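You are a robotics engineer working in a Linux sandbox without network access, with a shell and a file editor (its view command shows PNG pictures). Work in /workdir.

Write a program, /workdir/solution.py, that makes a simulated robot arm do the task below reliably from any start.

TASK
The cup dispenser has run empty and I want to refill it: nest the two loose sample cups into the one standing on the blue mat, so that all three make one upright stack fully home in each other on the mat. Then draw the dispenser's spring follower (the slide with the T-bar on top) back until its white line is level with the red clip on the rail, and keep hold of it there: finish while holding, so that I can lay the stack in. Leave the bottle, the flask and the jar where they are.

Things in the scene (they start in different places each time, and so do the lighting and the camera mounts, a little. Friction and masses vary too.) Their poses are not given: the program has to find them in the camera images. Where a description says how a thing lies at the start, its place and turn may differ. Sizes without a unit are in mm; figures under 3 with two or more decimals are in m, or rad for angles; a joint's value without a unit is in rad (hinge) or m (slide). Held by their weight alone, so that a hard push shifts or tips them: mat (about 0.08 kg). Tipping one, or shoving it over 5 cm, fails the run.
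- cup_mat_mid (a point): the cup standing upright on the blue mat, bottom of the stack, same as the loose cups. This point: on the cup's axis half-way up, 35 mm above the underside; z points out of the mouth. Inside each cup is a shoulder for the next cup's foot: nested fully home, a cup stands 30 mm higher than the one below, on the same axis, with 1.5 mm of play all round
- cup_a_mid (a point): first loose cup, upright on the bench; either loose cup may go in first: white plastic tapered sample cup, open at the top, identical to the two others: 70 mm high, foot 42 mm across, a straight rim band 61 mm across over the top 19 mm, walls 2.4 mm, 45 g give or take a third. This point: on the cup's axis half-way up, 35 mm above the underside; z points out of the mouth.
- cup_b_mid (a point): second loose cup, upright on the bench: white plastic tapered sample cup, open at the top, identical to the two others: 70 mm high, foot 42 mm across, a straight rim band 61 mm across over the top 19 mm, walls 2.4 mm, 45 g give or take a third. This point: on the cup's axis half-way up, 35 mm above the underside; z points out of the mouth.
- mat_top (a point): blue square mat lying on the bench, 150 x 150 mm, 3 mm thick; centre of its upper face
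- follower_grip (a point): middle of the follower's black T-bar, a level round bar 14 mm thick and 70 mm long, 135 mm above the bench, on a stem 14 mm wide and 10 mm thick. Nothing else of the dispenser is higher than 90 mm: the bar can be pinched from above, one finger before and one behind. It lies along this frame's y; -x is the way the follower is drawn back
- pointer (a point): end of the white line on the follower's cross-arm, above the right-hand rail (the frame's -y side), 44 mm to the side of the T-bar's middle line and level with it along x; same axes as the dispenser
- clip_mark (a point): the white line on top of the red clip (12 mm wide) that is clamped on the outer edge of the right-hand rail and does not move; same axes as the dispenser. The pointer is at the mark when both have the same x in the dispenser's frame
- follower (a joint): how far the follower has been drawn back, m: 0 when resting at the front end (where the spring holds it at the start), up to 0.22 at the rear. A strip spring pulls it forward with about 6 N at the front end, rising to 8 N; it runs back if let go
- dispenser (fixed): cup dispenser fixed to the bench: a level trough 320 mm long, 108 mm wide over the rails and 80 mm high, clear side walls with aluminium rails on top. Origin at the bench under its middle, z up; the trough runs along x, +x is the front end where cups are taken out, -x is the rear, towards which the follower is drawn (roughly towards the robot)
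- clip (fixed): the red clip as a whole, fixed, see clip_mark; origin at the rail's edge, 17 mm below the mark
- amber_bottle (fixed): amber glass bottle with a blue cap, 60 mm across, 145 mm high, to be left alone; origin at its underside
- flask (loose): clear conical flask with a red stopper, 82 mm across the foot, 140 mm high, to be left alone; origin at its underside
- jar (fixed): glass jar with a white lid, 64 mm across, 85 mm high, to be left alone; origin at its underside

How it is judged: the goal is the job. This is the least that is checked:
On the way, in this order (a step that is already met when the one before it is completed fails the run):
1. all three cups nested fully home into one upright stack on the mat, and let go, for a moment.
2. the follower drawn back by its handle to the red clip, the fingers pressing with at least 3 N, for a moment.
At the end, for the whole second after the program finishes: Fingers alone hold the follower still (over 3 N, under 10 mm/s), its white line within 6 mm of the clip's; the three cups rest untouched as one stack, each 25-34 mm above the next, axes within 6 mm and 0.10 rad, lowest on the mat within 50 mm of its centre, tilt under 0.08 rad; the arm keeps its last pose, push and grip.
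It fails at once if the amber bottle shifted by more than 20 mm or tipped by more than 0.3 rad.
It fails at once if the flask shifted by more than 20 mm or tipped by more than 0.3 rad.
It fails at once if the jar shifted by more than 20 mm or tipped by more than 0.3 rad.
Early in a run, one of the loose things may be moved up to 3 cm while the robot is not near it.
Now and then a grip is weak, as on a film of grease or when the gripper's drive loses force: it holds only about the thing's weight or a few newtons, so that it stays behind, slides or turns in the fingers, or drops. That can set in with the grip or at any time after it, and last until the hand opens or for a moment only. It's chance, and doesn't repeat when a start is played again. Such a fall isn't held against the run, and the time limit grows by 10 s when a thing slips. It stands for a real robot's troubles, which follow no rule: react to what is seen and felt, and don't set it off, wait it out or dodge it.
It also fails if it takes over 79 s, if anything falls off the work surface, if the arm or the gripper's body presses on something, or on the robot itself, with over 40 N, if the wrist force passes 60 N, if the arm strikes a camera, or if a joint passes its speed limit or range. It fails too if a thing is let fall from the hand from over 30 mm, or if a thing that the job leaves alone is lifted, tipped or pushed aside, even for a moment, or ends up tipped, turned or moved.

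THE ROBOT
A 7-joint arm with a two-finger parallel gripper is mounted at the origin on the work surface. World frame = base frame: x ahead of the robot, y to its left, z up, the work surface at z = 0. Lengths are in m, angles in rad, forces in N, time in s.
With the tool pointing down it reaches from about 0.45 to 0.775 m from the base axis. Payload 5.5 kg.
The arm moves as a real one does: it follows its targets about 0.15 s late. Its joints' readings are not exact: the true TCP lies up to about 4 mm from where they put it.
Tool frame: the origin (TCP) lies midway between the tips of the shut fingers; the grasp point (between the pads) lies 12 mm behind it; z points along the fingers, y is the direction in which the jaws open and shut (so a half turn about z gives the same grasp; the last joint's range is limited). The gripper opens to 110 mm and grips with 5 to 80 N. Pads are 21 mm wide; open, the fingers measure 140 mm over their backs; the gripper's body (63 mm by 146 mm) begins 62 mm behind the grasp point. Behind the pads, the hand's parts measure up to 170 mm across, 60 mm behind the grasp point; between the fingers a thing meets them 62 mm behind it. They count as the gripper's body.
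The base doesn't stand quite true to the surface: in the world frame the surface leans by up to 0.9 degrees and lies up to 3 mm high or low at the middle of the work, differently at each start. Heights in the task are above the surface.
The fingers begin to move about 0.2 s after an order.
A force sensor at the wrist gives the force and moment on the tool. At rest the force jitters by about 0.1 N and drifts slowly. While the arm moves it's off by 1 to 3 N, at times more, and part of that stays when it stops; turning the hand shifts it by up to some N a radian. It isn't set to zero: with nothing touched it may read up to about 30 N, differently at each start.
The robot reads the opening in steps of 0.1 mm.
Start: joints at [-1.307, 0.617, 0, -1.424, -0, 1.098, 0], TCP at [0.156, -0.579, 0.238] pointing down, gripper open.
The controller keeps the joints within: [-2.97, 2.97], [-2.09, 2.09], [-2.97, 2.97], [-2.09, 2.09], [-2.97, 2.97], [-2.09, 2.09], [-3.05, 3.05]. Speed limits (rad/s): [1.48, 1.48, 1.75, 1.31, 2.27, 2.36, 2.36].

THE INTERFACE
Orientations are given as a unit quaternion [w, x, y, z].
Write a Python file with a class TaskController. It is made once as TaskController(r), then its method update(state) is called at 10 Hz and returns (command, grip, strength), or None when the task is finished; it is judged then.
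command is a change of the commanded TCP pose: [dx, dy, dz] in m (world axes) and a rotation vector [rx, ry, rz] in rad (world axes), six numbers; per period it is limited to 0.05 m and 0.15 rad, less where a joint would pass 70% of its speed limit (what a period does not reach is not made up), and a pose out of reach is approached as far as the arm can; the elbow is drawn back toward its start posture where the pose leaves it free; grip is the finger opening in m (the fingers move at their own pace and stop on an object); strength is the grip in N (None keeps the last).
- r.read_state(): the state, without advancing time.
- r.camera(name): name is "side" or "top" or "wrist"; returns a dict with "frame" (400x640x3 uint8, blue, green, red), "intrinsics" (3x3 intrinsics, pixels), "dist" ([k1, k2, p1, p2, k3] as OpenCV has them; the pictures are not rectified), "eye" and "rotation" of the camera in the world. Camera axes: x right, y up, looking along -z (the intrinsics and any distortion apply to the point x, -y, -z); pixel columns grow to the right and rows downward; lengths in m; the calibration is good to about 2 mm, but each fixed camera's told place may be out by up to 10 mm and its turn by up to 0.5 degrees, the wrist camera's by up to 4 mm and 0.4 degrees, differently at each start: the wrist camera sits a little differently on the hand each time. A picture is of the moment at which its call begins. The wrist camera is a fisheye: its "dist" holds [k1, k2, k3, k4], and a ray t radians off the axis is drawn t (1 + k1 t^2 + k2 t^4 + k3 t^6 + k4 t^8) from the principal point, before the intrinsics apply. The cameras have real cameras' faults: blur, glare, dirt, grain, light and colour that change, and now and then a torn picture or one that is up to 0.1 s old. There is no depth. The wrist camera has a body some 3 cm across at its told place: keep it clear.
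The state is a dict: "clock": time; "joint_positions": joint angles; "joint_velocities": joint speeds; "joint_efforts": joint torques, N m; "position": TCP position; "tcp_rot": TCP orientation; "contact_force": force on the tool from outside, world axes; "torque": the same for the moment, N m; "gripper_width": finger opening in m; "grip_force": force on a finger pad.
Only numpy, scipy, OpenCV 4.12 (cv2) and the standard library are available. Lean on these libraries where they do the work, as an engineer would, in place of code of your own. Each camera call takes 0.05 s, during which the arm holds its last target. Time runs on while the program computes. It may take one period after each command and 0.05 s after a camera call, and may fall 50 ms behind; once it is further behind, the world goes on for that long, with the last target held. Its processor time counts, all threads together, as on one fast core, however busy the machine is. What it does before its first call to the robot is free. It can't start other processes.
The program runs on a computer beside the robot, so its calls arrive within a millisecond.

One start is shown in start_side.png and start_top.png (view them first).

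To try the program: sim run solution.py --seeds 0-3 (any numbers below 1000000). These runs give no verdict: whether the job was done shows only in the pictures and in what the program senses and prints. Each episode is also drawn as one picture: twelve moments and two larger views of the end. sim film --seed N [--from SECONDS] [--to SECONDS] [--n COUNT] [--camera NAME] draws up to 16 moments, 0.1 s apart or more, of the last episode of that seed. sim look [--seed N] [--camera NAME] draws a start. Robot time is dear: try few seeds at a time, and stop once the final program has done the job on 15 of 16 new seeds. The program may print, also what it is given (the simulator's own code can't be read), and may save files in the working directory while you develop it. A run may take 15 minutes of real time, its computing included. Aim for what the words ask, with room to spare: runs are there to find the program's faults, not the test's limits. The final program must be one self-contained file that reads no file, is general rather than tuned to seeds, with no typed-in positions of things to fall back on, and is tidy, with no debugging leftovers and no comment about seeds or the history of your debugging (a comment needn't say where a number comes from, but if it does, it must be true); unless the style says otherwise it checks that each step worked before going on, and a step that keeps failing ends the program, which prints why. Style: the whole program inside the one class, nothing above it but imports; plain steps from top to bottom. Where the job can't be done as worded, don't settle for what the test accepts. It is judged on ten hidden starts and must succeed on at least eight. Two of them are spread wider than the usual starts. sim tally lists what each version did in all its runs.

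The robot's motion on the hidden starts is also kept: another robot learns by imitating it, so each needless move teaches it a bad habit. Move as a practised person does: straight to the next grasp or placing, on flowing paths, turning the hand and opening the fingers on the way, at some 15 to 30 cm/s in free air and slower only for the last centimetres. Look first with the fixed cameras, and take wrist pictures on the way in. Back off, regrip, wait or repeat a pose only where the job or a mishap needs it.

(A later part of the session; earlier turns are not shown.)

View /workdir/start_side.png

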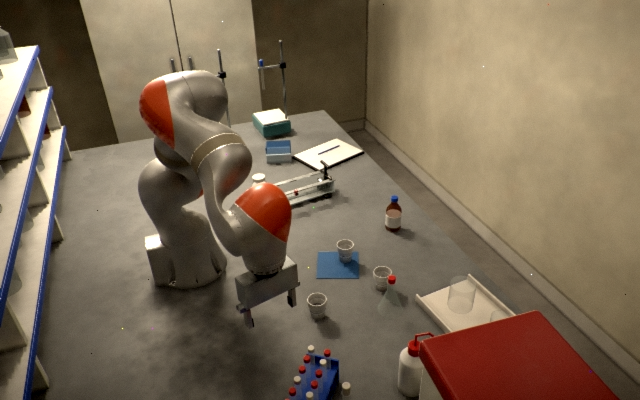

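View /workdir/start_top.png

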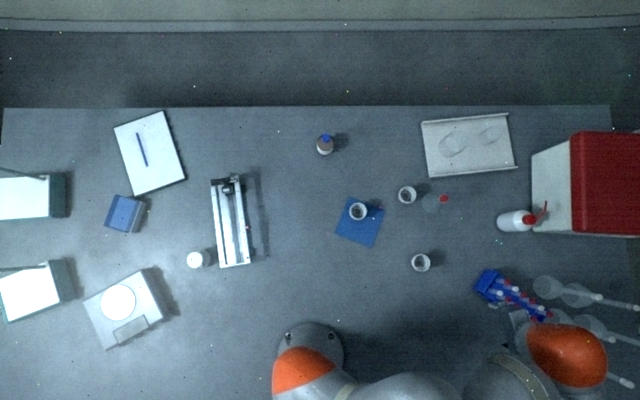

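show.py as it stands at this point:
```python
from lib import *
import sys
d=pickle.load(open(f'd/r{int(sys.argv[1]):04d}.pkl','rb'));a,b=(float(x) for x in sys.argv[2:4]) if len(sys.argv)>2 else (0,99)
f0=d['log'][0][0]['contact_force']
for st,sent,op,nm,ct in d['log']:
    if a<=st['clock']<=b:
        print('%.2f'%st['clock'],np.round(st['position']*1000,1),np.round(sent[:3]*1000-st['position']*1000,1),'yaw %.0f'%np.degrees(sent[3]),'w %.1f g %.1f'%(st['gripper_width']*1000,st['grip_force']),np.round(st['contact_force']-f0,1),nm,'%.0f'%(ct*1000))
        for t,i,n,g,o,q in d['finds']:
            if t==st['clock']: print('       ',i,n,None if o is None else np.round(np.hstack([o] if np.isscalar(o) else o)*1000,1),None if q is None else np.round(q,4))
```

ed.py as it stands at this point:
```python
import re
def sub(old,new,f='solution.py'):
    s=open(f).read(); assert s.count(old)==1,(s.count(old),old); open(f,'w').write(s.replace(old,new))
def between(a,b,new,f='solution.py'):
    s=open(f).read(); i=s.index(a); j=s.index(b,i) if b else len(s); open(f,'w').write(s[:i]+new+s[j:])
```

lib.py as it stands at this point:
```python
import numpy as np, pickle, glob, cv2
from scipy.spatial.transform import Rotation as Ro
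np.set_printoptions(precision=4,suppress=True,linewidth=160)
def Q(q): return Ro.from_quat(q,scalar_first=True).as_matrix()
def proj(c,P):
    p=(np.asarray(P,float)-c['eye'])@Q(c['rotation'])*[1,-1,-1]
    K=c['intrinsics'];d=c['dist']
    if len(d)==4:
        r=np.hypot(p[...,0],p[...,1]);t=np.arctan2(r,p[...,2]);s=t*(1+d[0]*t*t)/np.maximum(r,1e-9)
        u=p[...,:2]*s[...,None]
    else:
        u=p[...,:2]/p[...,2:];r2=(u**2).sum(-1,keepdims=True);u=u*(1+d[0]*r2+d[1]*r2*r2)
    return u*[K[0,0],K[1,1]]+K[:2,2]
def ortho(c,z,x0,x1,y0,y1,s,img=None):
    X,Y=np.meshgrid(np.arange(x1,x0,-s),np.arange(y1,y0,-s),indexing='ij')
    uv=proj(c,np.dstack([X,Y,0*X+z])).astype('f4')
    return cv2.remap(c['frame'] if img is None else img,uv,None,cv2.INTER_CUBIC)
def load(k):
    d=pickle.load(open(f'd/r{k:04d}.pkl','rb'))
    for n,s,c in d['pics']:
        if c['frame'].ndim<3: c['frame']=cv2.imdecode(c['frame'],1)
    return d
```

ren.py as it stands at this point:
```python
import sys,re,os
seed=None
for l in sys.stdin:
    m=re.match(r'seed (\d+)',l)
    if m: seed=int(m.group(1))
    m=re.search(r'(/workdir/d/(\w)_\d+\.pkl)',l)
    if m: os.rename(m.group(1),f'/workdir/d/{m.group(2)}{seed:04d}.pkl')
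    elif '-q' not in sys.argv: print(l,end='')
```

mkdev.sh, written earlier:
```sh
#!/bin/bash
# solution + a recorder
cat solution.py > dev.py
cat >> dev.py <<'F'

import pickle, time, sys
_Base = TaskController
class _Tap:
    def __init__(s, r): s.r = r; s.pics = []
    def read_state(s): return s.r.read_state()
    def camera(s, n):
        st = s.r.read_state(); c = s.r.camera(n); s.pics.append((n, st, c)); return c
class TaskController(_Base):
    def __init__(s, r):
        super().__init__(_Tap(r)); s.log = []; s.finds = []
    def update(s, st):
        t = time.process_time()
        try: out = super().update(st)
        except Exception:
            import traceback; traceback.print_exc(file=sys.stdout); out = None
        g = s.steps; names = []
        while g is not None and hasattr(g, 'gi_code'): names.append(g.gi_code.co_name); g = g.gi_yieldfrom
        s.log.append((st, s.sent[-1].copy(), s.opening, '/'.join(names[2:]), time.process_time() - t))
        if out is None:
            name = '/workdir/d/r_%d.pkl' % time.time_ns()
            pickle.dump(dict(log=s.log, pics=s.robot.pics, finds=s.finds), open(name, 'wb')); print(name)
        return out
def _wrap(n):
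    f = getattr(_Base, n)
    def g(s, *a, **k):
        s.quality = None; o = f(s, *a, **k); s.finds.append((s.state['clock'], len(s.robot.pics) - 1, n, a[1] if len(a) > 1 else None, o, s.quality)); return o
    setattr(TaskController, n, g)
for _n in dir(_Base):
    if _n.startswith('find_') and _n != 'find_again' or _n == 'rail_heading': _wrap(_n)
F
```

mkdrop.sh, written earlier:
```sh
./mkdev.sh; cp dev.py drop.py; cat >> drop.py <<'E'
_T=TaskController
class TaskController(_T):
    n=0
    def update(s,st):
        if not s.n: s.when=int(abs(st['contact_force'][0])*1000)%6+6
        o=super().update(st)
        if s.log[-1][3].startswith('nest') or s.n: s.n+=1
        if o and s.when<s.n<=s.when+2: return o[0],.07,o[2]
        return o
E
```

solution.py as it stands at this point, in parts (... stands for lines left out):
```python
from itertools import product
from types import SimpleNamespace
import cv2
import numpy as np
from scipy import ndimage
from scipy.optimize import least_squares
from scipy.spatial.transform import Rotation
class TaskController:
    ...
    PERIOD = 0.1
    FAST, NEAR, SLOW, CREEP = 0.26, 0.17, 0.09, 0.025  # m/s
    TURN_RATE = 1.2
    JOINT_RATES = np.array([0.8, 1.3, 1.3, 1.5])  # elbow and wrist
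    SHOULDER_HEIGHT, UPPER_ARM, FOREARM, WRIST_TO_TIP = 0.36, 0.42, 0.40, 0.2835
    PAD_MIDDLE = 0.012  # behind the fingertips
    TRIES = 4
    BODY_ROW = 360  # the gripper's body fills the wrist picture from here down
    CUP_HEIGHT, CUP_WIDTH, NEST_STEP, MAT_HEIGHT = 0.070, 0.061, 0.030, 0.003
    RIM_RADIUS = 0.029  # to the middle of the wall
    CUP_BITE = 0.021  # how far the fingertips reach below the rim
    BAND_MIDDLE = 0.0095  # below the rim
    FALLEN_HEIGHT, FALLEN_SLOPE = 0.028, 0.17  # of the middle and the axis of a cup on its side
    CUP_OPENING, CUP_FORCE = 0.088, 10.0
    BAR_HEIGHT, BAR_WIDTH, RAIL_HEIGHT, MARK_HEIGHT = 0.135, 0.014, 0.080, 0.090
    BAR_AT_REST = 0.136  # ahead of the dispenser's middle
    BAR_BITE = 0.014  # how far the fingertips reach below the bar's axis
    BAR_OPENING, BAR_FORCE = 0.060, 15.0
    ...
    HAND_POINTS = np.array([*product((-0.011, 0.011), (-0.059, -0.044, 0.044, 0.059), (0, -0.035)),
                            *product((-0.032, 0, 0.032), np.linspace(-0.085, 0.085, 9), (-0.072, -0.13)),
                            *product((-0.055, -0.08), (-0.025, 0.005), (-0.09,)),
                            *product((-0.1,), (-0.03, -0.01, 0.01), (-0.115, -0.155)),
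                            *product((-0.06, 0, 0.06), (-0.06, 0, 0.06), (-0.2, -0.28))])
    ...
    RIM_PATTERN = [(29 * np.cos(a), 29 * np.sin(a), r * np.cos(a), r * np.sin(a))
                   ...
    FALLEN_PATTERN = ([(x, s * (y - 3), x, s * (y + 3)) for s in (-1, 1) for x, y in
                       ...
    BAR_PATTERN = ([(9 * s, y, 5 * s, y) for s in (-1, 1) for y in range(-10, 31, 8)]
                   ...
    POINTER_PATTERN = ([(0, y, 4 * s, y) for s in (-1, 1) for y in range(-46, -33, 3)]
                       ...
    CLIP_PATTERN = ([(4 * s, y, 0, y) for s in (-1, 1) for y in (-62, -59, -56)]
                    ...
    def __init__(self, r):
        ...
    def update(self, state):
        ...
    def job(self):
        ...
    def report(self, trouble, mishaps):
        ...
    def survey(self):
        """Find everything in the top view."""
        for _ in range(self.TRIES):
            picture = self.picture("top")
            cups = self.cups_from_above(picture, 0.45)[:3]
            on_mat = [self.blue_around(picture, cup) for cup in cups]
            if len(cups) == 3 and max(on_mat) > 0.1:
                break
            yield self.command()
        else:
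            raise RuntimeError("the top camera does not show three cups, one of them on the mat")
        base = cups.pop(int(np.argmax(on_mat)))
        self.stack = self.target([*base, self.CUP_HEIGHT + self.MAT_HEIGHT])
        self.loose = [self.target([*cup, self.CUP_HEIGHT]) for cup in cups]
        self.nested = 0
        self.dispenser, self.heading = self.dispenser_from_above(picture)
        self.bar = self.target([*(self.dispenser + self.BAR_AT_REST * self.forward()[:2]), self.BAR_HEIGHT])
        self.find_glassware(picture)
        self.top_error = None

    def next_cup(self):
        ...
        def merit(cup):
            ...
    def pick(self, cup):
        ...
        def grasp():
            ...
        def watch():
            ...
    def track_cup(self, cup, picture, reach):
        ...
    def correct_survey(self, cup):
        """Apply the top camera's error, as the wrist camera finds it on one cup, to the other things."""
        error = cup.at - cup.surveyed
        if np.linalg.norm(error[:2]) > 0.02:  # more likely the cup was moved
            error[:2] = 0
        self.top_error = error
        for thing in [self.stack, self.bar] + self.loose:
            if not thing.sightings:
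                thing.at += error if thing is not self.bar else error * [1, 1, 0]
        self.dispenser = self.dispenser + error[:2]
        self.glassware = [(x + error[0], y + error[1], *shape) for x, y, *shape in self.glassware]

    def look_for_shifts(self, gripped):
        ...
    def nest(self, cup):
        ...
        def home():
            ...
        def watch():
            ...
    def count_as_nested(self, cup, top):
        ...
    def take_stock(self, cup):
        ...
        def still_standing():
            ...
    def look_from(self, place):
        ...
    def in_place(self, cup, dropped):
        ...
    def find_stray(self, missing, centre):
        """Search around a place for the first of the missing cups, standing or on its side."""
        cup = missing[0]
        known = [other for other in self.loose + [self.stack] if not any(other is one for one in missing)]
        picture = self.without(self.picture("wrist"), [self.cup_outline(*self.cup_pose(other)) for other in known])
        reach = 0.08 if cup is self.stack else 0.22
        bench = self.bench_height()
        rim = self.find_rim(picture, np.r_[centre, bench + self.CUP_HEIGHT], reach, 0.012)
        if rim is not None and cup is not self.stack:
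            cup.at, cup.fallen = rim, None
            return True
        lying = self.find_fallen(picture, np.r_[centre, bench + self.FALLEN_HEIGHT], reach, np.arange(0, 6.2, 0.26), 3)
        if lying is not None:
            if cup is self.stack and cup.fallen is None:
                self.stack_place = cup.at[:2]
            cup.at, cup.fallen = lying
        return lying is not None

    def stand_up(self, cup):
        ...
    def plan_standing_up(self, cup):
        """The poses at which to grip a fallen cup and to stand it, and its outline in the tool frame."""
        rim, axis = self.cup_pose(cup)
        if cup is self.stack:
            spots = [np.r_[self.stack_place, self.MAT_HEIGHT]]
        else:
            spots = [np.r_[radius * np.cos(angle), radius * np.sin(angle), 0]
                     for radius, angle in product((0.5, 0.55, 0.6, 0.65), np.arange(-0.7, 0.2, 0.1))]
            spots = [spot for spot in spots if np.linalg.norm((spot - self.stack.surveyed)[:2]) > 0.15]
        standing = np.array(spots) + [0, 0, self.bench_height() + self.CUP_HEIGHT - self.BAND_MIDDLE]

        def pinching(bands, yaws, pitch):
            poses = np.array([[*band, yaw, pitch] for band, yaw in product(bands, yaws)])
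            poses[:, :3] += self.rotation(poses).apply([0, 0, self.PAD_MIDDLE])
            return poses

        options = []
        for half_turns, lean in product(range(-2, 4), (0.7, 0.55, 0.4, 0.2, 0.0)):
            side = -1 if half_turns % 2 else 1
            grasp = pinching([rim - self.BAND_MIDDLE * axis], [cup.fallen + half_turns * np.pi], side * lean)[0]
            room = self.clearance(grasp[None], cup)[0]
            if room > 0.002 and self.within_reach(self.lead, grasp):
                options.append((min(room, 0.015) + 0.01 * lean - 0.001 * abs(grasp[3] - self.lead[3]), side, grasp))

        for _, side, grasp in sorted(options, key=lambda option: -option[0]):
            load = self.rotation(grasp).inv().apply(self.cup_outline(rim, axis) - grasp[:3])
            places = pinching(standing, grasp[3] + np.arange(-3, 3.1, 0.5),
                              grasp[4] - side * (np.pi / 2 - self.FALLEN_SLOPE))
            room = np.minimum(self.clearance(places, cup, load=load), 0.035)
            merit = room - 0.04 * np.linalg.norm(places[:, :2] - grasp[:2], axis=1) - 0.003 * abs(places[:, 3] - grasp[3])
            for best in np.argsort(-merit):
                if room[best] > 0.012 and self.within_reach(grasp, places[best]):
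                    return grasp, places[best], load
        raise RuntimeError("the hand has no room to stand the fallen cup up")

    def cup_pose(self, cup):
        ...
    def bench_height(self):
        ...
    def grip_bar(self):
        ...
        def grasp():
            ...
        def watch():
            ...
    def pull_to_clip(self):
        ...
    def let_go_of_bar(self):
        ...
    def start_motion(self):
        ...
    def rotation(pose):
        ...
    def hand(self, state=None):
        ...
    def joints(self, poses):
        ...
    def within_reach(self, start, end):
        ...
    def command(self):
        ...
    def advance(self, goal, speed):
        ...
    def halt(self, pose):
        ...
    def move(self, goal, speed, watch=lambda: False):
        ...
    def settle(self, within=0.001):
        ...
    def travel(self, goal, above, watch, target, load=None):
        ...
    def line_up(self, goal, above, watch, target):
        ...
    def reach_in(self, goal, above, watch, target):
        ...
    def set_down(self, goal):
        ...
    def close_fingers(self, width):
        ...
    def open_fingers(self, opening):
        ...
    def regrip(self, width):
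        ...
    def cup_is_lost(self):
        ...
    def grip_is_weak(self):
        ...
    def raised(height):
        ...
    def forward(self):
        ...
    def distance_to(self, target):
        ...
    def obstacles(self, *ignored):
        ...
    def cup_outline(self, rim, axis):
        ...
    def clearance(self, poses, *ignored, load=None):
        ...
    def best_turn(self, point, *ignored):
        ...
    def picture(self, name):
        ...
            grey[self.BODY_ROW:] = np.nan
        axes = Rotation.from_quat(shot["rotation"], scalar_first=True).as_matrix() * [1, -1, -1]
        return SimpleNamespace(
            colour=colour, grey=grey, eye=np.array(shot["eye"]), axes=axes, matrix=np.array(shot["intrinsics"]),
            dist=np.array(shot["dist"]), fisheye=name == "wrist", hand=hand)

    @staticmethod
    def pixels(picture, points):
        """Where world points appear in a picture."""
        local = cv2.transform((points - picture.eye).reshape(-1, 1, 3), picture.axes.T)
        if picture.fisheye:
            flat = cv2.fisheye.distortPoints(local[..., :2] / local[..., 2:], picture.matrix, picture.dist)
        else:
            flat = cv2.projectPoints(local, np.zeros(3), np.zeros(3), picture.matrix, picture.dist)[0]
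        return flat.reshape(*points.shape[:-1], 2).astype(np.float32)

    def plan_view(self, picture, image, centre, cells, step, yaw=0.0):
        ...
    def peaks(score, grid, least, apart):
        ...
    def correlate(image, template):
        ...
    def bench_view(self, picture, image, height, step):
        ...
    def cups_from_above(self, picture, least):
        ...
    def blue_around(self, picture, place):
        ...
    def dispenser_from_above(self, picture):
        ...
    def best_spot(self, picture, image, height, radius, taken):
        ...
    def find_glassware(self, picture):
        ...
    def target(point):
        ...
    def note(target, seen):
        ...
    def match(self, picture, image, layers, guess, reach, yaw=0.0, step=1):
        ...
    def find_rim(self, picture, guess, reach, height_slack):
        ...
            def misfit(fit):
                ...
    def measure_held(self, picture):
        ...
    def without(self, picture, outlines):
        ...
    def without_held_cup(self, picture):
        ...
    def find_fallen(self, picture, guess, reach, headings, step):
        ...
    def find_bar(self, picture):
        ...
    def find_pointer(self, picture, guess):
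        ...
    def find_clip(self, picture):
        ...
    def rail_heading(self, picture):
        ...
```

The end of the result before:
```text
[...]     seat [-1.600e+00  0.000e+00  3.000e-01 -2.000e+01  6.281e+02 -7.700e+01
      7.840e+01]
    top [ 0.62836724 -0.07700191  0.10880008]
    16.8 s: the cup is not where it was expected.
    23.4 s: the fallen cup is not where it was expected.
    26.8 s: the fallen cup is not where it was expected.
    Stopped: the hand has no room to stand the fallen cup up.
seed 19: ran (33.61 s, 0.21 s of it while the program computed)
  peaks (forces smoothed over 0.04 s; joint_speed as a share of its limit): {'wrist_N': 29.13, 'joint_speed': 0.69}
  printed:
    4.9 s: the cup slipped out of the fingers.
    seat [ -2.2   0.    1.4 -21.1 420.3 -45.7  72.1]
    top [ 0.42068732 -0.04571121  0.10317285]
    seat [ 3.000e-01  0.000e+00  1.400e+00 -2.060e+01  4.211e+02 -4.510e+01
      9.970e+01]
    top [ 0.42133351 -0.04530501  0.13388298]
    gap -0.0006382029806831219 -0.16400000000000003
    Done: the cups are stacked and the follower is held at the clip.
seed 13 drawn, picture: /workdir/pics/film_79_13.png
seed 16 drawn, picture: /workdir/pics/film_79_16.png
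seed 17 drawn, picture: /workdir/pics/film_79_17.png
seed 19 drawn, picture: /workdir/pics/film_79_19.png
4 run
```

```bash
cd /workdir; python3 show.py 17 4 30 | grep -v "travel\|/move" | cut -c1-140 | head -150; sim film --seed 19 --from 5 --to 17 --n 12 --camera side
```

View /workdir/pics/film_79_17.png

View /workdir/pics/film_79_19.png

```text
5.21 [ 469.7 -207.   211.5] [-28.9 -23.3  35.7] yaw 105 w 88.1 g 0.0 [0.7 0.2 0.2] take_stock/look_from/settle 0
5.31 [ 457.6 -217.1  227. ] [-23.9 -19.   28.8] yaw 105 w 88.1 g 0.0 [ 0.5  1.5 -0.3] take_stock/look_from/settle 1
5.41 [ 446.4 -226.4  240.9] [-16.1 -12.6  19.1] yaw 105 w 88.1 g 0.0 [-0.9 -0.1  2.3] take_stock/look_from/settle 0
5.51 [ 437.9 -233.1  251. ] [-7.7 -5.8  9. ] yaw 105 w 88.1 g 0.0 [0.4 0.3 1.3] take_stock/look_from/settle 0
5.61 [ 432.9 -237.   257. ] [-2.7 -1.9  3. ] yaw 105 w 88.1 g 0.0 [-0.4 -0.5  1.3] take_stock/look_from/settle 0
5.71 [ 431.  -238.4  259.2] [-0.8 -0.5  0.8] yaw 105 w 88.1 g 0.0 [-0.2  0.2  0.1] take_stock/look_from/settle 0
        9 find_rim [ 575.  -266.    72.5] [  0.9801 137.     144.       0.0015   0.0034]
        10 find_rim [633.2 -70.8  69.1] [ 0.9647 56.     62.      0.0018  0.    ]
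        11 find_rim [ 575.6 -266.1   72.6] [  0.972  136.     144.       0.0015   0.0001]
        12 find_rim [ 575.7 -266.1   72.8] [  0.976  131.     144.       0.0015   0.0002]
        13 find_rim [ 575.8 -266.    72.9] [  0.9814 134.     144.       0.0015   0.0002]
        14 find_rim [ 575.7 -266.1   73.6] [  0.9842 138.     144.       0.0014   0.0008]
        15 find_rim [ 575.7 -266.1   74. ] [  0.9894 134.     144.       0.0014   0.0012]
6.96 [ 538.7 -259.3  175.7] [ 30.2  -5.6 -27.6] yaw 105 w 88.1 g 0.0 [ 1.3  0.3 -0.3] pick/line_up 34
        16 find_rim [ 575.9 -266.1   73.2] [  0.5523  79.     144.       0.0014  -0.    ]
7.11 [ 555.2 -262.3  162.5] [ 19.7  -3.6 -27.5] yaw 105 w 88.1 g 0.0 [-1.1  1.  -0. ] pick/line_up 30
        17 find_rim [ 575.8 -266.2   74.2] [  0.9971 136.     144.       0.0013   0.0008]
7.26 [ 566.8 -264.4  149.7] [  9.   -1.7 -28. ] yaw 105 w 88.1 g 0.0 [-1.2  0.1  2. ] pick/line_up 27
        18 find_rim [ 575.9 -266.1   74.2] [  0.9984 140.     144.       0.0013   0.0004]
7.41 [ 573.4 -265.7  136.8] [  2.4  -0.5 -28.3] yaw 105 w 88.1 g 0.0 [0.8 0.8 1.3] pick/line_up 23
        19 find_rim [ 576.  -266.1   74.1] [  0.9992 142.     144.       0.0013   0.    ]
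7.56 [ 575.4 -266.   123.5] [  0.5  -0.1 -28.3] yaw 105 w 88.1 g 0.0 [ 0.5  1.  -0.8] pick/reach_in 18
        20 find_rim [ 576.1 -266.    74.1] [  0.9911 142.     144.       0.0013  -0.    ]
7.71 [ 575.8 -266.1  110.2] [  0.1   0.  -28.3] yaw 105 w 88.1 g 0.0 [-1.  -0.2  0.4] pick/reach_in 0
7.81 [ 576.  -266.2   99.7] [ -0.    0.1 -28.6] yaw 105 w 88.1 g 0.0 [ 0.4 -0.5 -0.5] pick/reach_in 0
7.91 [ 576.  -266.2   87.5] [ -0.    0.1 -26.6] yaw 105 w 88.1 g 0.0 [ 0.4  1.  -1.7] pick/reach_in 1
8.01 [ 576.  -266.1   76. ] [ -0.    0.  -21.1] yaw 105 w 88.1 g 0.0 [ 0.1 -1.4 -0.5] pick/reach_in 0
8.11 [ 575.9 -266.1   65.8] [  0.    0.  -12.6] yaw 105 w 88.1 g 0.0 [ 0.8  0.2 -1. ] pick/reach_in 0
8.21 [ 575.9 -266.1   58.5] [ 0.1 -0.  -5.4] yaw 105 w 88.1 g 0.0 [-0.2 -0.2 -0.4] pick/close_fingers 40
8.36 [ 575.9 -266.    54. ] [ 0.  -0.  -0.9] yaw 105 w 88.1 g 0.0 [-0.3 -0.1 -0.7] pick/close_fingers 0
8.46 [ 575.9 -266.1   53.4] [ 0.  -0.  -0.2] yaw 105 w 88.1 g 0.0 [-0.2 -0.1 -0.1] pick/close_fingers 0
8.56 [ 575.9 -266.1   53.2] [ 0.  -0.  -0.1] yaw 105 w 62.0 g 0.0 [-0.2 -0.2  0.1] pick/close_fingers 1
9.86 [ 609.3 -144.3  151.3] [12.7 48.9 15.3] yaw 105 w 61.2 g 10.0 [ 0.5  0.2 -0.9] nest/line_up 0
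9.96 [ 615.3 -121.9  158.2] [ 9.5 36.9 11.5] yaw 105 w 61.2 g 10.0 [ 0.7 -1.1 -0.3] nest/line_up 0
10.06 [ 620.1 -103.8  163.9] [ 5.8 22.9  7.2] yaw 105 w 61.2 g 10.0 [-0.6  3.  -0.5] nest/line_up 31
        22 find_rim [ 620.4 -103.7  183.9] [  0.9715  95.     104.       0.0013  -0.001 ]
        22 find_rim None None
10.21 [624.1 -88.  168.8] [ 2.   7.7 -1.9] yaw 105 w 61.2 g 10.0 [-0.1  0.2  0.4] nest/line_up 41
        23 find_rim [624.5 -88.  188.9] [  0.9716  91.     104.       0.0013   0.0001]
        23 find_rim [628.1 -77.   78.4] [ 0.9845 55.     60.      0.0014  0.0063]
10.36 [625.7 -82.1 170.2] [  0.9   2.7 -11.5] yaw 105 w 61.2 g 10.0 [-0.3 -0.3  1.1] nest/line_up 35
        24 find_rim [626.  -82.1 190.3] [  0.9723  90.     104.       0.0013   0.0001]
        24 find_rim [628.1 -77.1  78.8] [ 0.9969 68.     74.      0.0014  0.0004]
10.51 [626.1 -80.6 166.8] [  0.9   2.1 -16.2] yaw 105 w 61.2 g 10.0 [-0.2 -0.3  0.4] nest/line_up 35
        25 find_rim [626.4 -80.5 186.9] [  0.9902  91.     104.       0.0013   0.    ]
        25 find_rim [628.3 -76.8  77.3] [ 0.9938 67.     74.      0.0013 -0.0013]
10.66 [626.5 -79.6 159.6] [  1.    2.  -19.5] yaw 105 w 61.2 g 10.0 [-0.2 -0.5  0.6] nest/set_down 2
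10.76 [627.  -78.8 153.1] [  0.8   1.8 -21.3] yaw 105 w 61.2 g 10.0 [-0.   0.5  0.5] nest/set_down 0
10.86 [627.4 -78.  144.2] [  0.4   0.9 -19.3] yaw 105 w 61.2 g 10.0 [ 0.2 -0.3 -0.9] nest/set_down 0
10.96 [627.7 -77.4 135.6] [  0.2   0.3 -19.6] yaw 105 w 61.2 g 10.0 [-0.6  0.9  0.5] nest/set_down 0
11.06 [627.8 -77.1 127.8] [  0.    0.1 -20.9] yaw 105 w 61.2 g 10.0 [0.7 0.8 0.7] nest/set_down 0
11.16 [627.9 -77.1 119.5] [ -0.    0.  -19.9] yaw 105 w 61.2 g 10.0 [ 0.5 -0.   0. ] nest/set_down 2
11.26 [627.8 -77.1 110.8] [ -0.   0. -17.] yaw 105 w 61.2 g 10.0 [-0.6  0.7 -0.6] nest/set_down 0
11.36 [627.8 -77.1 103. ] [  0.    0.  -13.3] yaw 105 w 61.2 g 10.0 [ 0.1 -0.8 -0.8] nest/set_down 0
11.46 [627.8 -77.1  96.7] [ 0.   0.  -9.5] yaw 105 w 61.2 g 10.0 [-0.3 -0.3 -0.4] nest/set_down 0
11.56 [627.8 -77.   91.9] [ 0.  -0.  -6.8] yaw 105 w 61.2 g 10.0 [-1.  -0.1 -0.1] nest/set_down 1
11.66 [627.8 -77.   88.6] [ 0. -0. -5.] yaw 105 w 61.2 g 10.0 [-0.7 -1.2 -0.3] nest/set_down 0
11.76 [628.1 -77.2  86.8] [0. 0. 0.] yaw 105 w 61.2 g 10.0 [-2.9  0.2 20.5] nest/open_fingers 0
11.86 [628.2 -77.2  85.6] [-0.1  0.   1.3] yaw 105 w 61.2 g 10.0 [-2.5 -0.7 19.8] nest/open_fingers 0
11.96 [628.1 -77.2  86. ] [ 0.  -0.   0.8] yaw 105 w 61.2 g 10.0 [-0.1  0.4 -0.2] nest/open_fingers 0
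        26 find_rim [628.4 -77.  108.8] [  0.9905 100.     101.       0.0013   0.0004]
        27 find_rim None [  0.4017  66.     144.       0.0027  -0.0056]
        27 find_rim [628.4 -77.1 108.9] [  0.9935 100.     101.       0.0013   0.0001]
        28 find_rim None None
        28 find_rim [628.4 -77.1 108.8] [  0.9926 101.     101.       0.0013   0.    ]
        29 find_rim None None
        29 find_rim [628.4 -77.  108.6] [  0.998  107.     108.       0.0013  -0.0002]
        30 find_rim None [  0.4036  67.     144.       0.0025  -0.0053]
        30 find_rim [628.3 -76.8 108.3] [  0.983  123.     125.       0.0014  -0.0005]
        31 find_rim None None
        31 find_rim [628.3 -76.8 108.3] [  0.9986 143.     144.       0.0014  -0.0005]
        32 find_rim None None
        32 find_rim [628.2 -76.8 108.4] [  0.9988 142.     144.       0.0014  -0.0004]
13.01 [629.5 -75.6 130.3] [ 2.5  3.3 10.1] yaw 90 w 88.1 g 0.0 [0.7 0.2 0.3] pick/line_up 28
        33 find_rim None [  0.4156  73.     144.       0.0022  -0.0079]
        33 find_rim [628.  -76.9 108.5] [  0.9993 141.     144.       0.0014  -0.0003]
13.16 [630.6 -74.2 136.4] [2.2 2.9 5.9] yaw 87 w 88.1 g 0.0 [ 0.5 -0.5  0.5] pick/line_up 39
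        34 find_rim None [  0.4045  71.     144.       0.0021  -0.0073]
        34 find_rim [627.7 -77.  108.7] [  0.9991 141.     144.       0.0014  -0.0001]
13.31 [631.8 -72.6 139.8] [1.4 1.8 3.4] yaw 85 w 88.1 g 0.0 [-0.1 -0.1  0.6] pick/line_up 45
        35 find_rim None [  0.4156  82.     144.       0.0018  -0.0077]
        35 find_rim [627.5 -77.  108.8] [  0.9976 138.     144.       0.0014  -0.    ]
13.46 [632.7 -71.5 141.8] [0.6 0.7 1.3] yaw 85 w 88.1 g 0.0 [0.3 0.1 0.8] pick/line_up 45
        36 find_rim [628.2 -77.2  61.1] [  0.4668  80.     144.       0.0018  -0.0081]
        36 find_rim [627.3 -77.  108.9] [  0.9955 138.     144.       0.0014   0.0001]
13.61 [633.1 -70.9 142.9] [0.1 0.1 0.3] yaw 85 w 88.1 g 0.0 [ 0.3 -0.5  0.2] pick/line_up 39
        37 find_rim None None
        37 find_rim [627.2 -77.1 109. ] [  0.998  139.     144.       0.0014   0.0002]
13.76 [633.2 -70.8 143.1] [ 0. -0.  0.] yaw 85 w 88.1 g 0.0 [ 0.3 -0.3 -0.5] pick/line_up 27
        38 find_rim None None
        38 find_rim [627.2 -77.  109. ] [  0.9985 138.     144.       0.0014   0.0002]
13.91 [633.2 -70.8 143.1] [-0.  0.  0.] yaw 85 w 88.1 g 0.0 [ 0.4 -0.2 -0.4] pick/line_up 51
        39 find_rim None [  0.4     73.     144.       0.0017  -0.0077]
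        39 find_rim [627.2 -77.1 109. ] [  0.9986 138.     144.       0.0014   0.0002]
14.06 [633.2 -70.8 143.1] [-0.  0. -0.] yaw 85 w 88.1 g 0.0 [ 0.4 -0.  -0.1] pick/line_up 46
        40 find_rim None [  0.4047  69.     144.       0.0017  -0.0079]
        40 find_rim [627.2 -77.1 109. ] [  0.9983 139.     144.       0.0014   0.0002]
14.21 [633.2 -70.8 143.1] [-0.  0. -0.] yaw 85 w 88.1 g 0.0 [ 0.3  0.1 -0.3] pick/line_up 39
        41 find_rim None [  0.4205  68.     144.       0.0017  -0.0081]
        41 find_rim [627.2 -77.1 109.1] [  0.9978 137.     144.       0.0014   0.0003]
14.36 [633.2 -70.8 143.1] [-0.  0.  0.] yaw 85 w 88.1 g 0.0 [ 0.3 -0.1 -0.2] pick/line_up 74
        42 find_rim None [  0.4124  64.     144.       0.0017  -0.0071]
        42 find_rim [627.2 -77.  109. ] [  0.998  137.     144.       0.0014   0.0002]
14.51 [633.2 -70.8 143.1] [0. 0. 0.] yaw 85 w 88.1 g 0.0 [ 0.3  0.  -0.4] pick/line_up 33
        43 find_rim None None
        43 find_rim [627.2 -77.1 109. ] [  0.9988 137.     144.       0.0014   0.0002]
14.66 [633.2 -70.8 143.1] [-0. -0. -0.] yaw 85 w 88.1 g 0.0 [ 0.4  0.1 -0.4] pick/line_up 38
        44 find_rim None None
        44 find_rim [627.2 -77.1 109. ] [  0.9987 140.     144.       0.0014   0.0002]
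14.81 [633.2 -70.8 143.1] [-0.  0. -0.] yaw 85 w 88.1 g 0.0 [ 0.2 -0.1 -0.2] pick/line_up 53
        45 find_rim None [  0.428   71.     144.       0.0017  -0.0073]
        45 find_rim [627.2 -77.1 109. ] [  0.9978 137.     144.       0.0014   0.0002]
14.96 [633.2 -70.8 143.1] [-0.  0.  0.] yaw 85 w 88.1 g 0.0 [ 0.2  0.2 -0.3] pick/line_up 30
        46 find_rim None [  0.4281  71.     144.       0.0016  -0.0076]
        46 find_rim [627.2 -77.1 109. ] [  0.9978 137.     144.       0.0014   0.0002]
15.11 [633.2 -70.8 143.1] [ 0. -0.  0.] yaw 85 w 88.1 g 0.0 [ 0.5 -0.2  0. ] pick/line_up 25
        47 find_rim None None
        47 find_rim [627.2 -77.1 109.1] [  0.9987 138.     144.       0.0014   0.0003]
15.26 [633.2 -70.8 143.1] [ 0. -0.  0.] yaw 85 w 88.1 g 0.0 [ 0.5  0.1 -0.2] pick/line_up 32
        48 find_rim None None
        48 find_rim [627.2 -77.1 109.1] [  0.9987 138.     144.       0.0014   0.0003]
15.41 [633.2 -70.8 143.1] [0. 0. 0.] yaw 85 w 88.1 g 0.0 [ 0.4 -0.2 -0.2] pick/line_up 81
        49 find_rim None [  0.4224  67.     144.       0.0017  -0.0074]
        49 find_rim [627.3 -77.1 109. ] [  0.998  137.     144.       0.0013   0.0002]
15.56 [633.2 -70.8 143.1] [0. 0. 0.] yaw 85 w 88.1 g 0.0 [ 0.5 -0.  -0.5] pick/line_up 40
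        50 find_rim None [  0.4295  67.     144.       0.0017  -0.0074]
        50 find_rim [627.2 -77.1 109.1] [  0.9979 139.     144.       0.0014   0.0003]
15.71 [633.2 -70.8 143.1] [-0.  0.  0.] yaw 85 w 88.1 g 0.0 [ 0.1  0.2 -0.4] pick/line_up 44
        51 find_rim None None
        51 find_rim [627.2 -77.1 109. ] [  0.9983 137.     144.       0.0014   0.0002]
15.86 [633.2 -70.8 143.1] [ 0. -0.  0.] yaw 85 w 88.1 g 0.0 [ 0.2 -0.2 -0.1] pick/line_up 26
        52 find_rim None None
        52 find_rim [627.2 -77.1 109.1] [  0.9986 138.     144.       0.0013   0.0003]
16.01 [633.2 -70.8 143.1] [-0. -0.  0.] yaw 85 w 88.1 g 0.0 [ 0.3  0.  -0.1] pick/line_up 29
        53 find_rim None None
        53 find_rim [627.2 -77.  109. ] [  0.9984 137.     144.       0.0014   0.0002]
16.16 [633.2 -70.8 143.1] [-0. -0.  0.] yaw 85 w 88.1 g 0.0 [ 0.  -0.2 -0.1] pick/line_up 52
        54 find_rim None [  0.4167  72.     144.       0.0018  -0.0075]
        54 find_rim [627.2 -77.1 109. ] [  0.9982 138.     144.       0.0014   0.0002]
16.31 [633.2 -70.8 143.1] [ 0. -0.  0.] yaw 85 w 88.1 g 0.0 [ 0.3  0.  -0.2] pick/line_up 64
        55 find_rim None [  0.412   72.     144.       0.0016  -0.0075]
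        55 find_rim [627.2 -77.  109. ] [  0.998  138.     144.       0.0013   0.0002]
16.46 [633.2 -70.8 143.1] [-0. -0.  0.] yaw 85 w 88.1 g 0.0 [ 0.3  0.2 -0.3] pick/line_up 94
        56 find_rim None [  0.4063  70.     144.       0.0016  -0.0073]
        56 find_rim [627.3 -77.1 109. ] [  0.9982 140.     144.       0.0014   0.0002]
16.61 [633.2 -70.8 143.1] [-0. -0. -0.] yaw 85 w 88.1 g 0.0 [ 0.5 -0.1 -0.1] pick/line_up 33
        57 find_rim None None
        57 find_rim [627.3 -77.  109. ] [  0.9987 138.     144.       0.0014   0.0002]
        58 find_rim None None
        59 find_rim None [  0.4475  66.     144.       0.0017  -0.008 ]
picture: /workdir/pics/part_7_19.png
```

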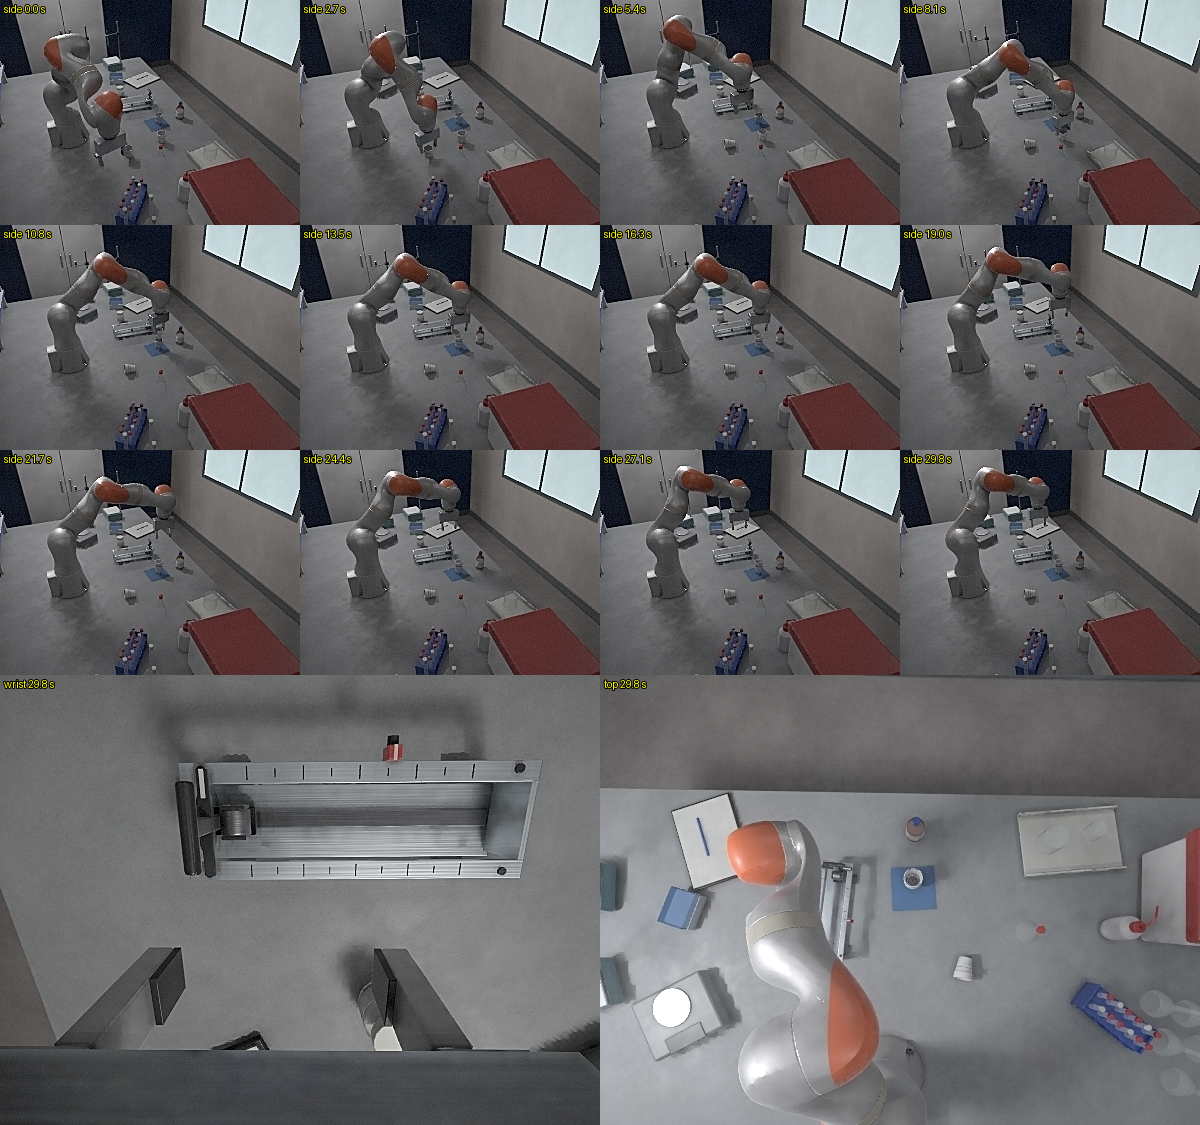

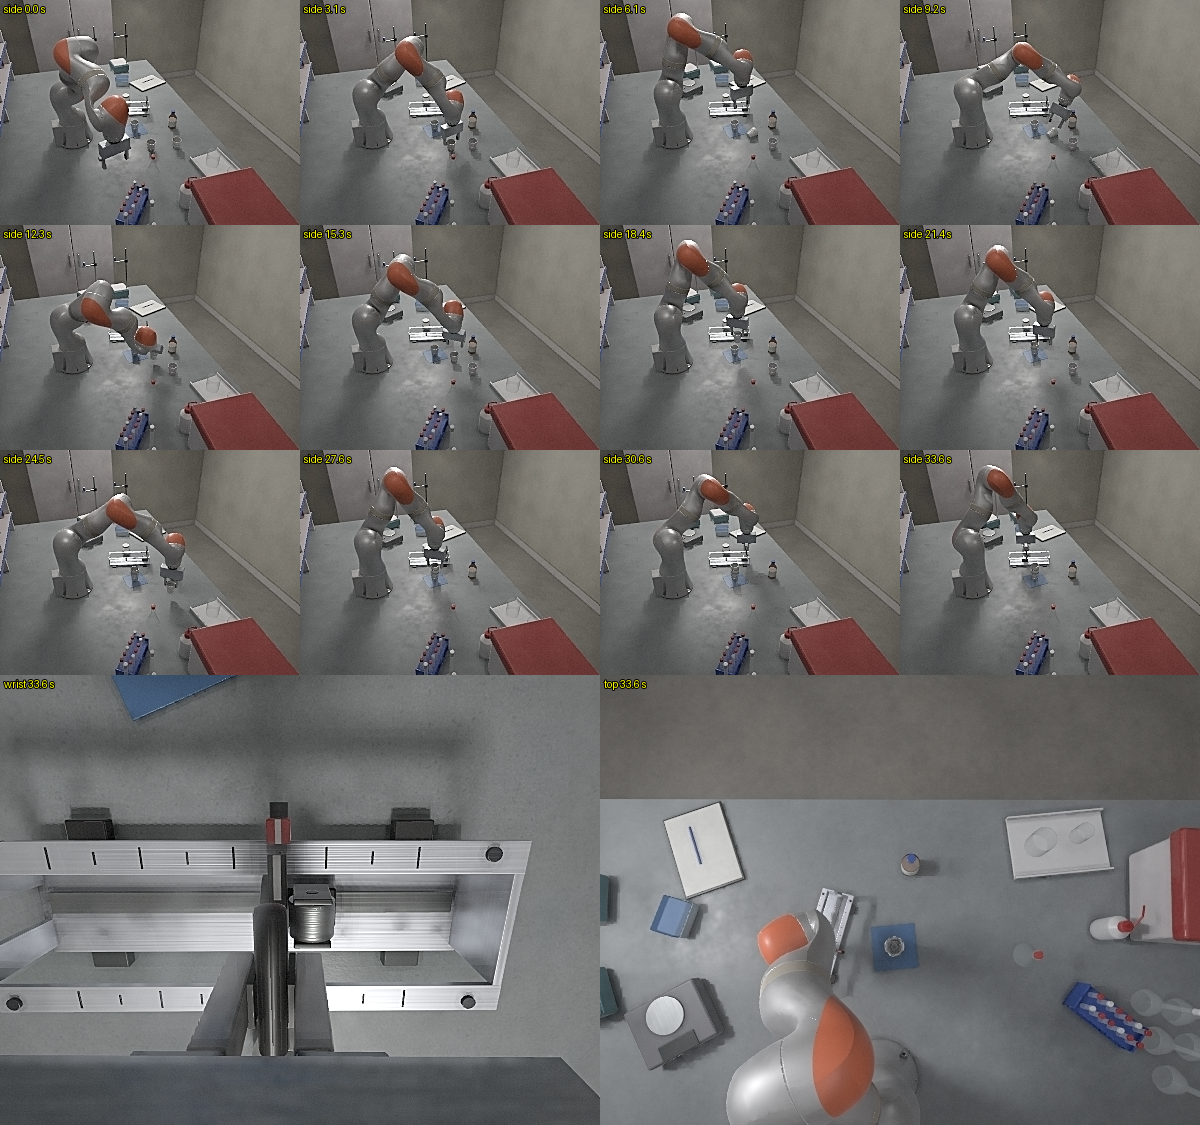

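```bash
cd /workdir; python3 - <<'E'
from ed import *
sub('''        known = [other for other in self.loose + [self.stack] if not any(other is one for one in missing)]
        picture = self.without(self.picture("wrist"), [self.cup_outline(*self.cup_pose(other)) for other in known])
''','''        known = self.obstacles(*missing)
        angles = np.arange(16) * np.pi / 8
        picture = self.without(self.picture("wrist"), [
            np.array([[x + (radius + 0.008) * np.cos(a), y + (radius + 0.008) * np.sin(a), z]
                      for a, z in product(angles, (top / 2, top))]) for x, y, radius, top in known])

        def apart(place):
            return np.all(np.linalg.norm(known[:, :2] - place[:2], axis=1) > known[:, 2] + 0.005)

''')
sub("if rim is not None and cup is not self.stack:","if rim is not None and apart(rim) and cup is not self.stack:")
sub('''        if lying is not None:
            if cup is self.stack and cup.fallen is None:
                self.stack_place = cup.at[:2]
            cup.at, cup.fallen = lying
        return lying is not None
''','''        if lying is None or not apart(lying[0]):
            return False
        cup.at, cup.fallen = lying
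        return True
''')
sub("spots = [np.r_[self.stack_place, self.MAT_HEIGHT]]","spots = [np.r_[self.mat, self.MAT_HEIGHT]]")
sub("np.linalg.norm((spot - self.stack.surveyed)[:2]) > 0.15]","np.linalg.norm(spot[:2] - self.mat) > 0.15]")
sub("        base = cups.pop(int(np.argmax(on_mat)))\n        self.stack = self.target([*base,","        self.mat = cups.pop(int(np.argmax(on_mat)))\n        self.stack = self.target([*self.mat,")
sub("        self.dispenser = self.dispenser + error[:2]\n","        self.mat, self.dispenser = self.mat + error[:2], self.dispenser + error[:2]\n")
sub("    def pixels(picture, points):\n        \"\"\"Where world points appear in a picture.\"\"\"\n        local = cv2.transform((points - picture.eye).reshape(-1, 1, 3), picture.axes.T)\n","    def pixels(picture, points):\n        \"\"\"Where world points appear in a picture.\"\"\"\n        local = cv2.transform((points - picture.eye).reshape(-1, 1, 3), picture.axes.T)\n        local[..., 2] = np.maximum(local[..., 2], 0.001)\n")
sub("            for _n, _s, c in","            s.robot.camera('top'); s.robot.camera('side'); s.robot.camera('wrist')\n            for _n, _s, c in",'mkdev.sh')
E
cat > summ.py <<'E'
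from lib import *
import sys
ims=[]
for k in map(int,sys.argv[1:]):
    d=load(k);L=d['log'];F=np.array([s['contact_force'] for s,*_ in L]);T=np.array([s['clock'] for s,*_ in L]);nm=[l[3] for l in L]
    from scipy.ndimage import median_filter
    dev=np.linalg.norm(F-median_filter(F,(9,1),mode='nearest'),axis=1)
    odd=[(round(T[i],1),nm[i],round(dev[i])) for i in range(len(L)) if dev[i]>5.5 and 'open_f' not in nm[i] and 'pull' not in nm[i]]
    weak=[(round(s['clock'],1),round(s['grip_force'],1),round(s['gripper_width']*1000)) for s,_,op,n,_ in L if op==0 and 'close' not in n and abs(s['grip_force']-10)>.5 and abs(s['grip_force']-15)>.5]
    pull=[i for i,n in enumerate(nm) if 'pull' in n]
    P=np.array([s['position'] for s,*_ in L]);v=np.linalg.norm(np.diff(P,axis=0),axis=1)/np.diff(T)
    slow=sum(np.diff(T)[i] for i in range(len(v)) if v[i]<.03 and 'line_up' in nm[i])
    print(k,'T %.1f'%T[-1],'path %.2f'%(v*np.diff(T)).sum(),'hover %.1f'%slow,'yaw',np.round(np.degrees([min(l[1][3] for l in L),max(l[1][3] for l in L)])),'pullF',pull and np.round(np.linalg.norm(F[pull]-F[pull[0]-6],axis=1).max()),odd,weak[:8])
    p=d['pics'];s=p[-2][2];top=[f[4] for f in d['finds'] if f[2]=='find_rim' and f[4] is not None][-1]
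    u=proj(s,np.r_[top[:2],.07]).astype(int)
    a=cv2.resize(cv2.getRectSubPix(s['frame'],(50,66),tuple(map(float,u))),(150,200),interpolation=cv2.INTER_CUBIC)
    w=p[-1][2]['frame'][70:270,200:400];t0=ortho(p[0][2],.1,.25,.85,-.65,.1,.003)[:200,:250];t1=ortho(p[-3][2],.1,.25,.85,-.65,.1,.003)[:200,:250]
    im=np.hstack([a,w,t0,t1]);cv2.putText(im,str(k),(5,20),0,.6,(0,255,255));ims.append(im)
if len(ims)%2: ims.append(0*im)
cv2.imwrite('m.png',np.vstack([np.hstack(ims[i:i+2]) for i in range(0,len(ims),2)]))
E
bash mkdrop.sh; sim run dev.py --seeds 0,11,16,21,22,24,30,34 | python3 ren.py | grep -v "drawn\|top \|printed"; python3 summ.py 0 11 16 21 22 24 30 34
```

View /workdir/m.png

```text
seed 0: ran (19.75 s)
  peaks (forces smoothed over 0.04 s; joint_speed as a share of its limit): {'wrist_N': 21.28, 'joint_speed': 0.59}
    seat [ -1.9   0.   -1.6 -14.9 477.  -12.9  78. ]
    seat [ 2.000e-01  0.000e+00 -1.600e+00 -1.950e+01  4.775e+02 -1.250e+01
      1.078e+02]
    gap 0.0022101195173089457 -0.14699999999999996
    Done: the cups are stacked and the follower is held at the clip.
seed 11: ran (21.76 s, 0.11 s of it while the program computed)
  peaks (forces smoothed over 0.04 s; joint_speed as a share of its limit): {'wrist_N': 34.32, 'joint_speed': 0.6}
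    seat [ -5.2   0.   -0.6 -16.8 457.1 -59.8  69.1]
    seat [ 3.000e-01  0.000e+00 -6.000e-01 -2.050e+01  4.563e+02 -6.060e+01
      9.910e+01]
    gap -0.0015188732927708547 -0.169
    Done: the cups are stacked and the follower is held at the clip.
seed 16: ran (19.8 s, 0.05 s of it while the program computed)
  peaks (forces smoothed over 0.04 s; joint_speed as a share of its limit): {'wrist_N': 20.94, 'joint_speed': 0.51}
    seat [  -2.     0.     1.1  -19.8  671.1 -131.2   80.1]
    seat [ 2.000e-01  0.000e+00  1.100e+00 -1.340e+01  6.706e+02 -1.301e+02
      1.091e+02]
    gap 0.0011372244716902741 -0.15300000000000002
    Done: the cups are stacked and the follower is held at the clip.
seed 21: ran (21.72 s, 0.12 s of it while the program computed)
  peaks (forces smoothed over 0.04 s; joint_speed as a share of its limit): {'wrist_N': 25.85, 'joint_speed': 0.6}
    seat [-2.000e+00  0.000e+00 -2.000e-01 -2.060e+01  4.232e+02 -4.100e+01
      7.910e+01]
    seat [ -2.2   0.    0.  -21.  422.7 -40.  108.6]
    gap 0.0007482738496434715 -0.15200000000000008
    Done: the cups are stacked and the follower is held at the clip.
seed 22: ran (20.51 s, 0.21 s of it while the program computed)
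  peaks (forces smoothed over 0.04 s; joint_speed as a share of its limit): {'wrist_N': 17.64, 'joint_speed': 0.55}
    seat [   0.5    0.    -1.6  -20.6  496.  -115.7   70.1]
    seat [ 2.000e-01  0.000e+00 -2.000e+00 -2.140e+01  4.964e+02 -1.159e+02
      1.020e+02]
    gap -0.0015218737361959312 -0.1580000000000001
    Done: the cups are stacked and the follower is held at the clip.
seed 24: ran (21.6 s)
  peaks (forces smoothed over 0.04 s; joint_speed as a share of its limit): {'wrist_N': 34.5, 'joint_speed': 0.6}
    seat [  3.8   0.    2.5 -21.  517.2 -78.4  67.5]
    seat [ -3.7   0.    2.7 -20.2 517.8 -78.5 105.3]
    gap -0.0016872615640311551 -0.15600000000000003
    Done: the cups are stacked and the follower is held at the clip.
seed 30: ran (19.75 s, 0.05 s of it while the program computed)
  peaks (forces smoothed over 0.04 s; joint_speed as a share of its limit): {'wrist_N': 34.3, 'joint_speed': 0.54}
    seat [-2.100e+00  0.000e+00  2.000e-01 -2.200e+01  4.456e+02 -1.066e+02
      7.210e+01]
    seat [ 3.500e+00  0.000e+00  1.000e-01 -2.090e+01  4.467e+02 -1.062e+02
      9.800e+01]
    gap -0.0011149437139229943 -0.14799999999999996
    Done: the cups are stacked and the follower is held at the clip.
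seed 34: ran (21.48 s, 0.38 s of it while the program computed)
  peaks (forces smoothed over 0.04 s; joint_speed as a share of its limit): {'wrist_N': 19.41, 'joint_speed': 0.59}
    seat [ 4.000e-01  0.000e+00  1.000e+00 -2.040e+01  7.104e+02 -3.920e+01
      7.120e+01]
    seat [ -2.    0.    0.9 -20.4 710.5 -39.6 103.5]
    gap -0.000814259518831414 -0.15700000000000006
    Done: the cups are stacked and the follower is held at the clip.
8 run
0 T 18.2 path 2.11 hover 0.2 yaw [ 73. 105.] pullF 11.0 [] [(5.7, 5.6, 59)]
11 T 20.3 path 2.34 hover 0.1 yaw [ 75. 130.] pullF 34.0 [] []
16 T 18.3 path 2.12 hover 0.0 yaw [ 84. 105.] pullF 11.0 [] [(11.2, 4.1, 59)]
21 T 20.2 path 2.54 hover 0.0 yaw [ 15. 105.] pullF 27.0 [] []
22 T 19.0 path 2.18 hover 0.0 yaw [ 55. 104.] pullF 14.0 [] []
24 T 20.1 path 2.27 hover 0.0 yaw [ 91. 120.] pullF 34.0 [(np.float64(17.6), 'grip_bar/close_fingers', 35)] [(10.8, 10.8, 60), (10.8, 10.8, 60), (10.9, 10.8, 60), (11.1, 10.8, 60), (11.2, 10.8, 60), (11.2, 10.8, 60), (11.3, 10.8, 60), (11.4, 10.8, 60)]
30 T 18.2 path 2.03 hover 0.1 yaw [ 85. 105.] pullF 36.0 [] []
34 T 20.0 path 2.39 hover 0.0 yaw [ 90. 105.] pullF 12.0 [] []
```

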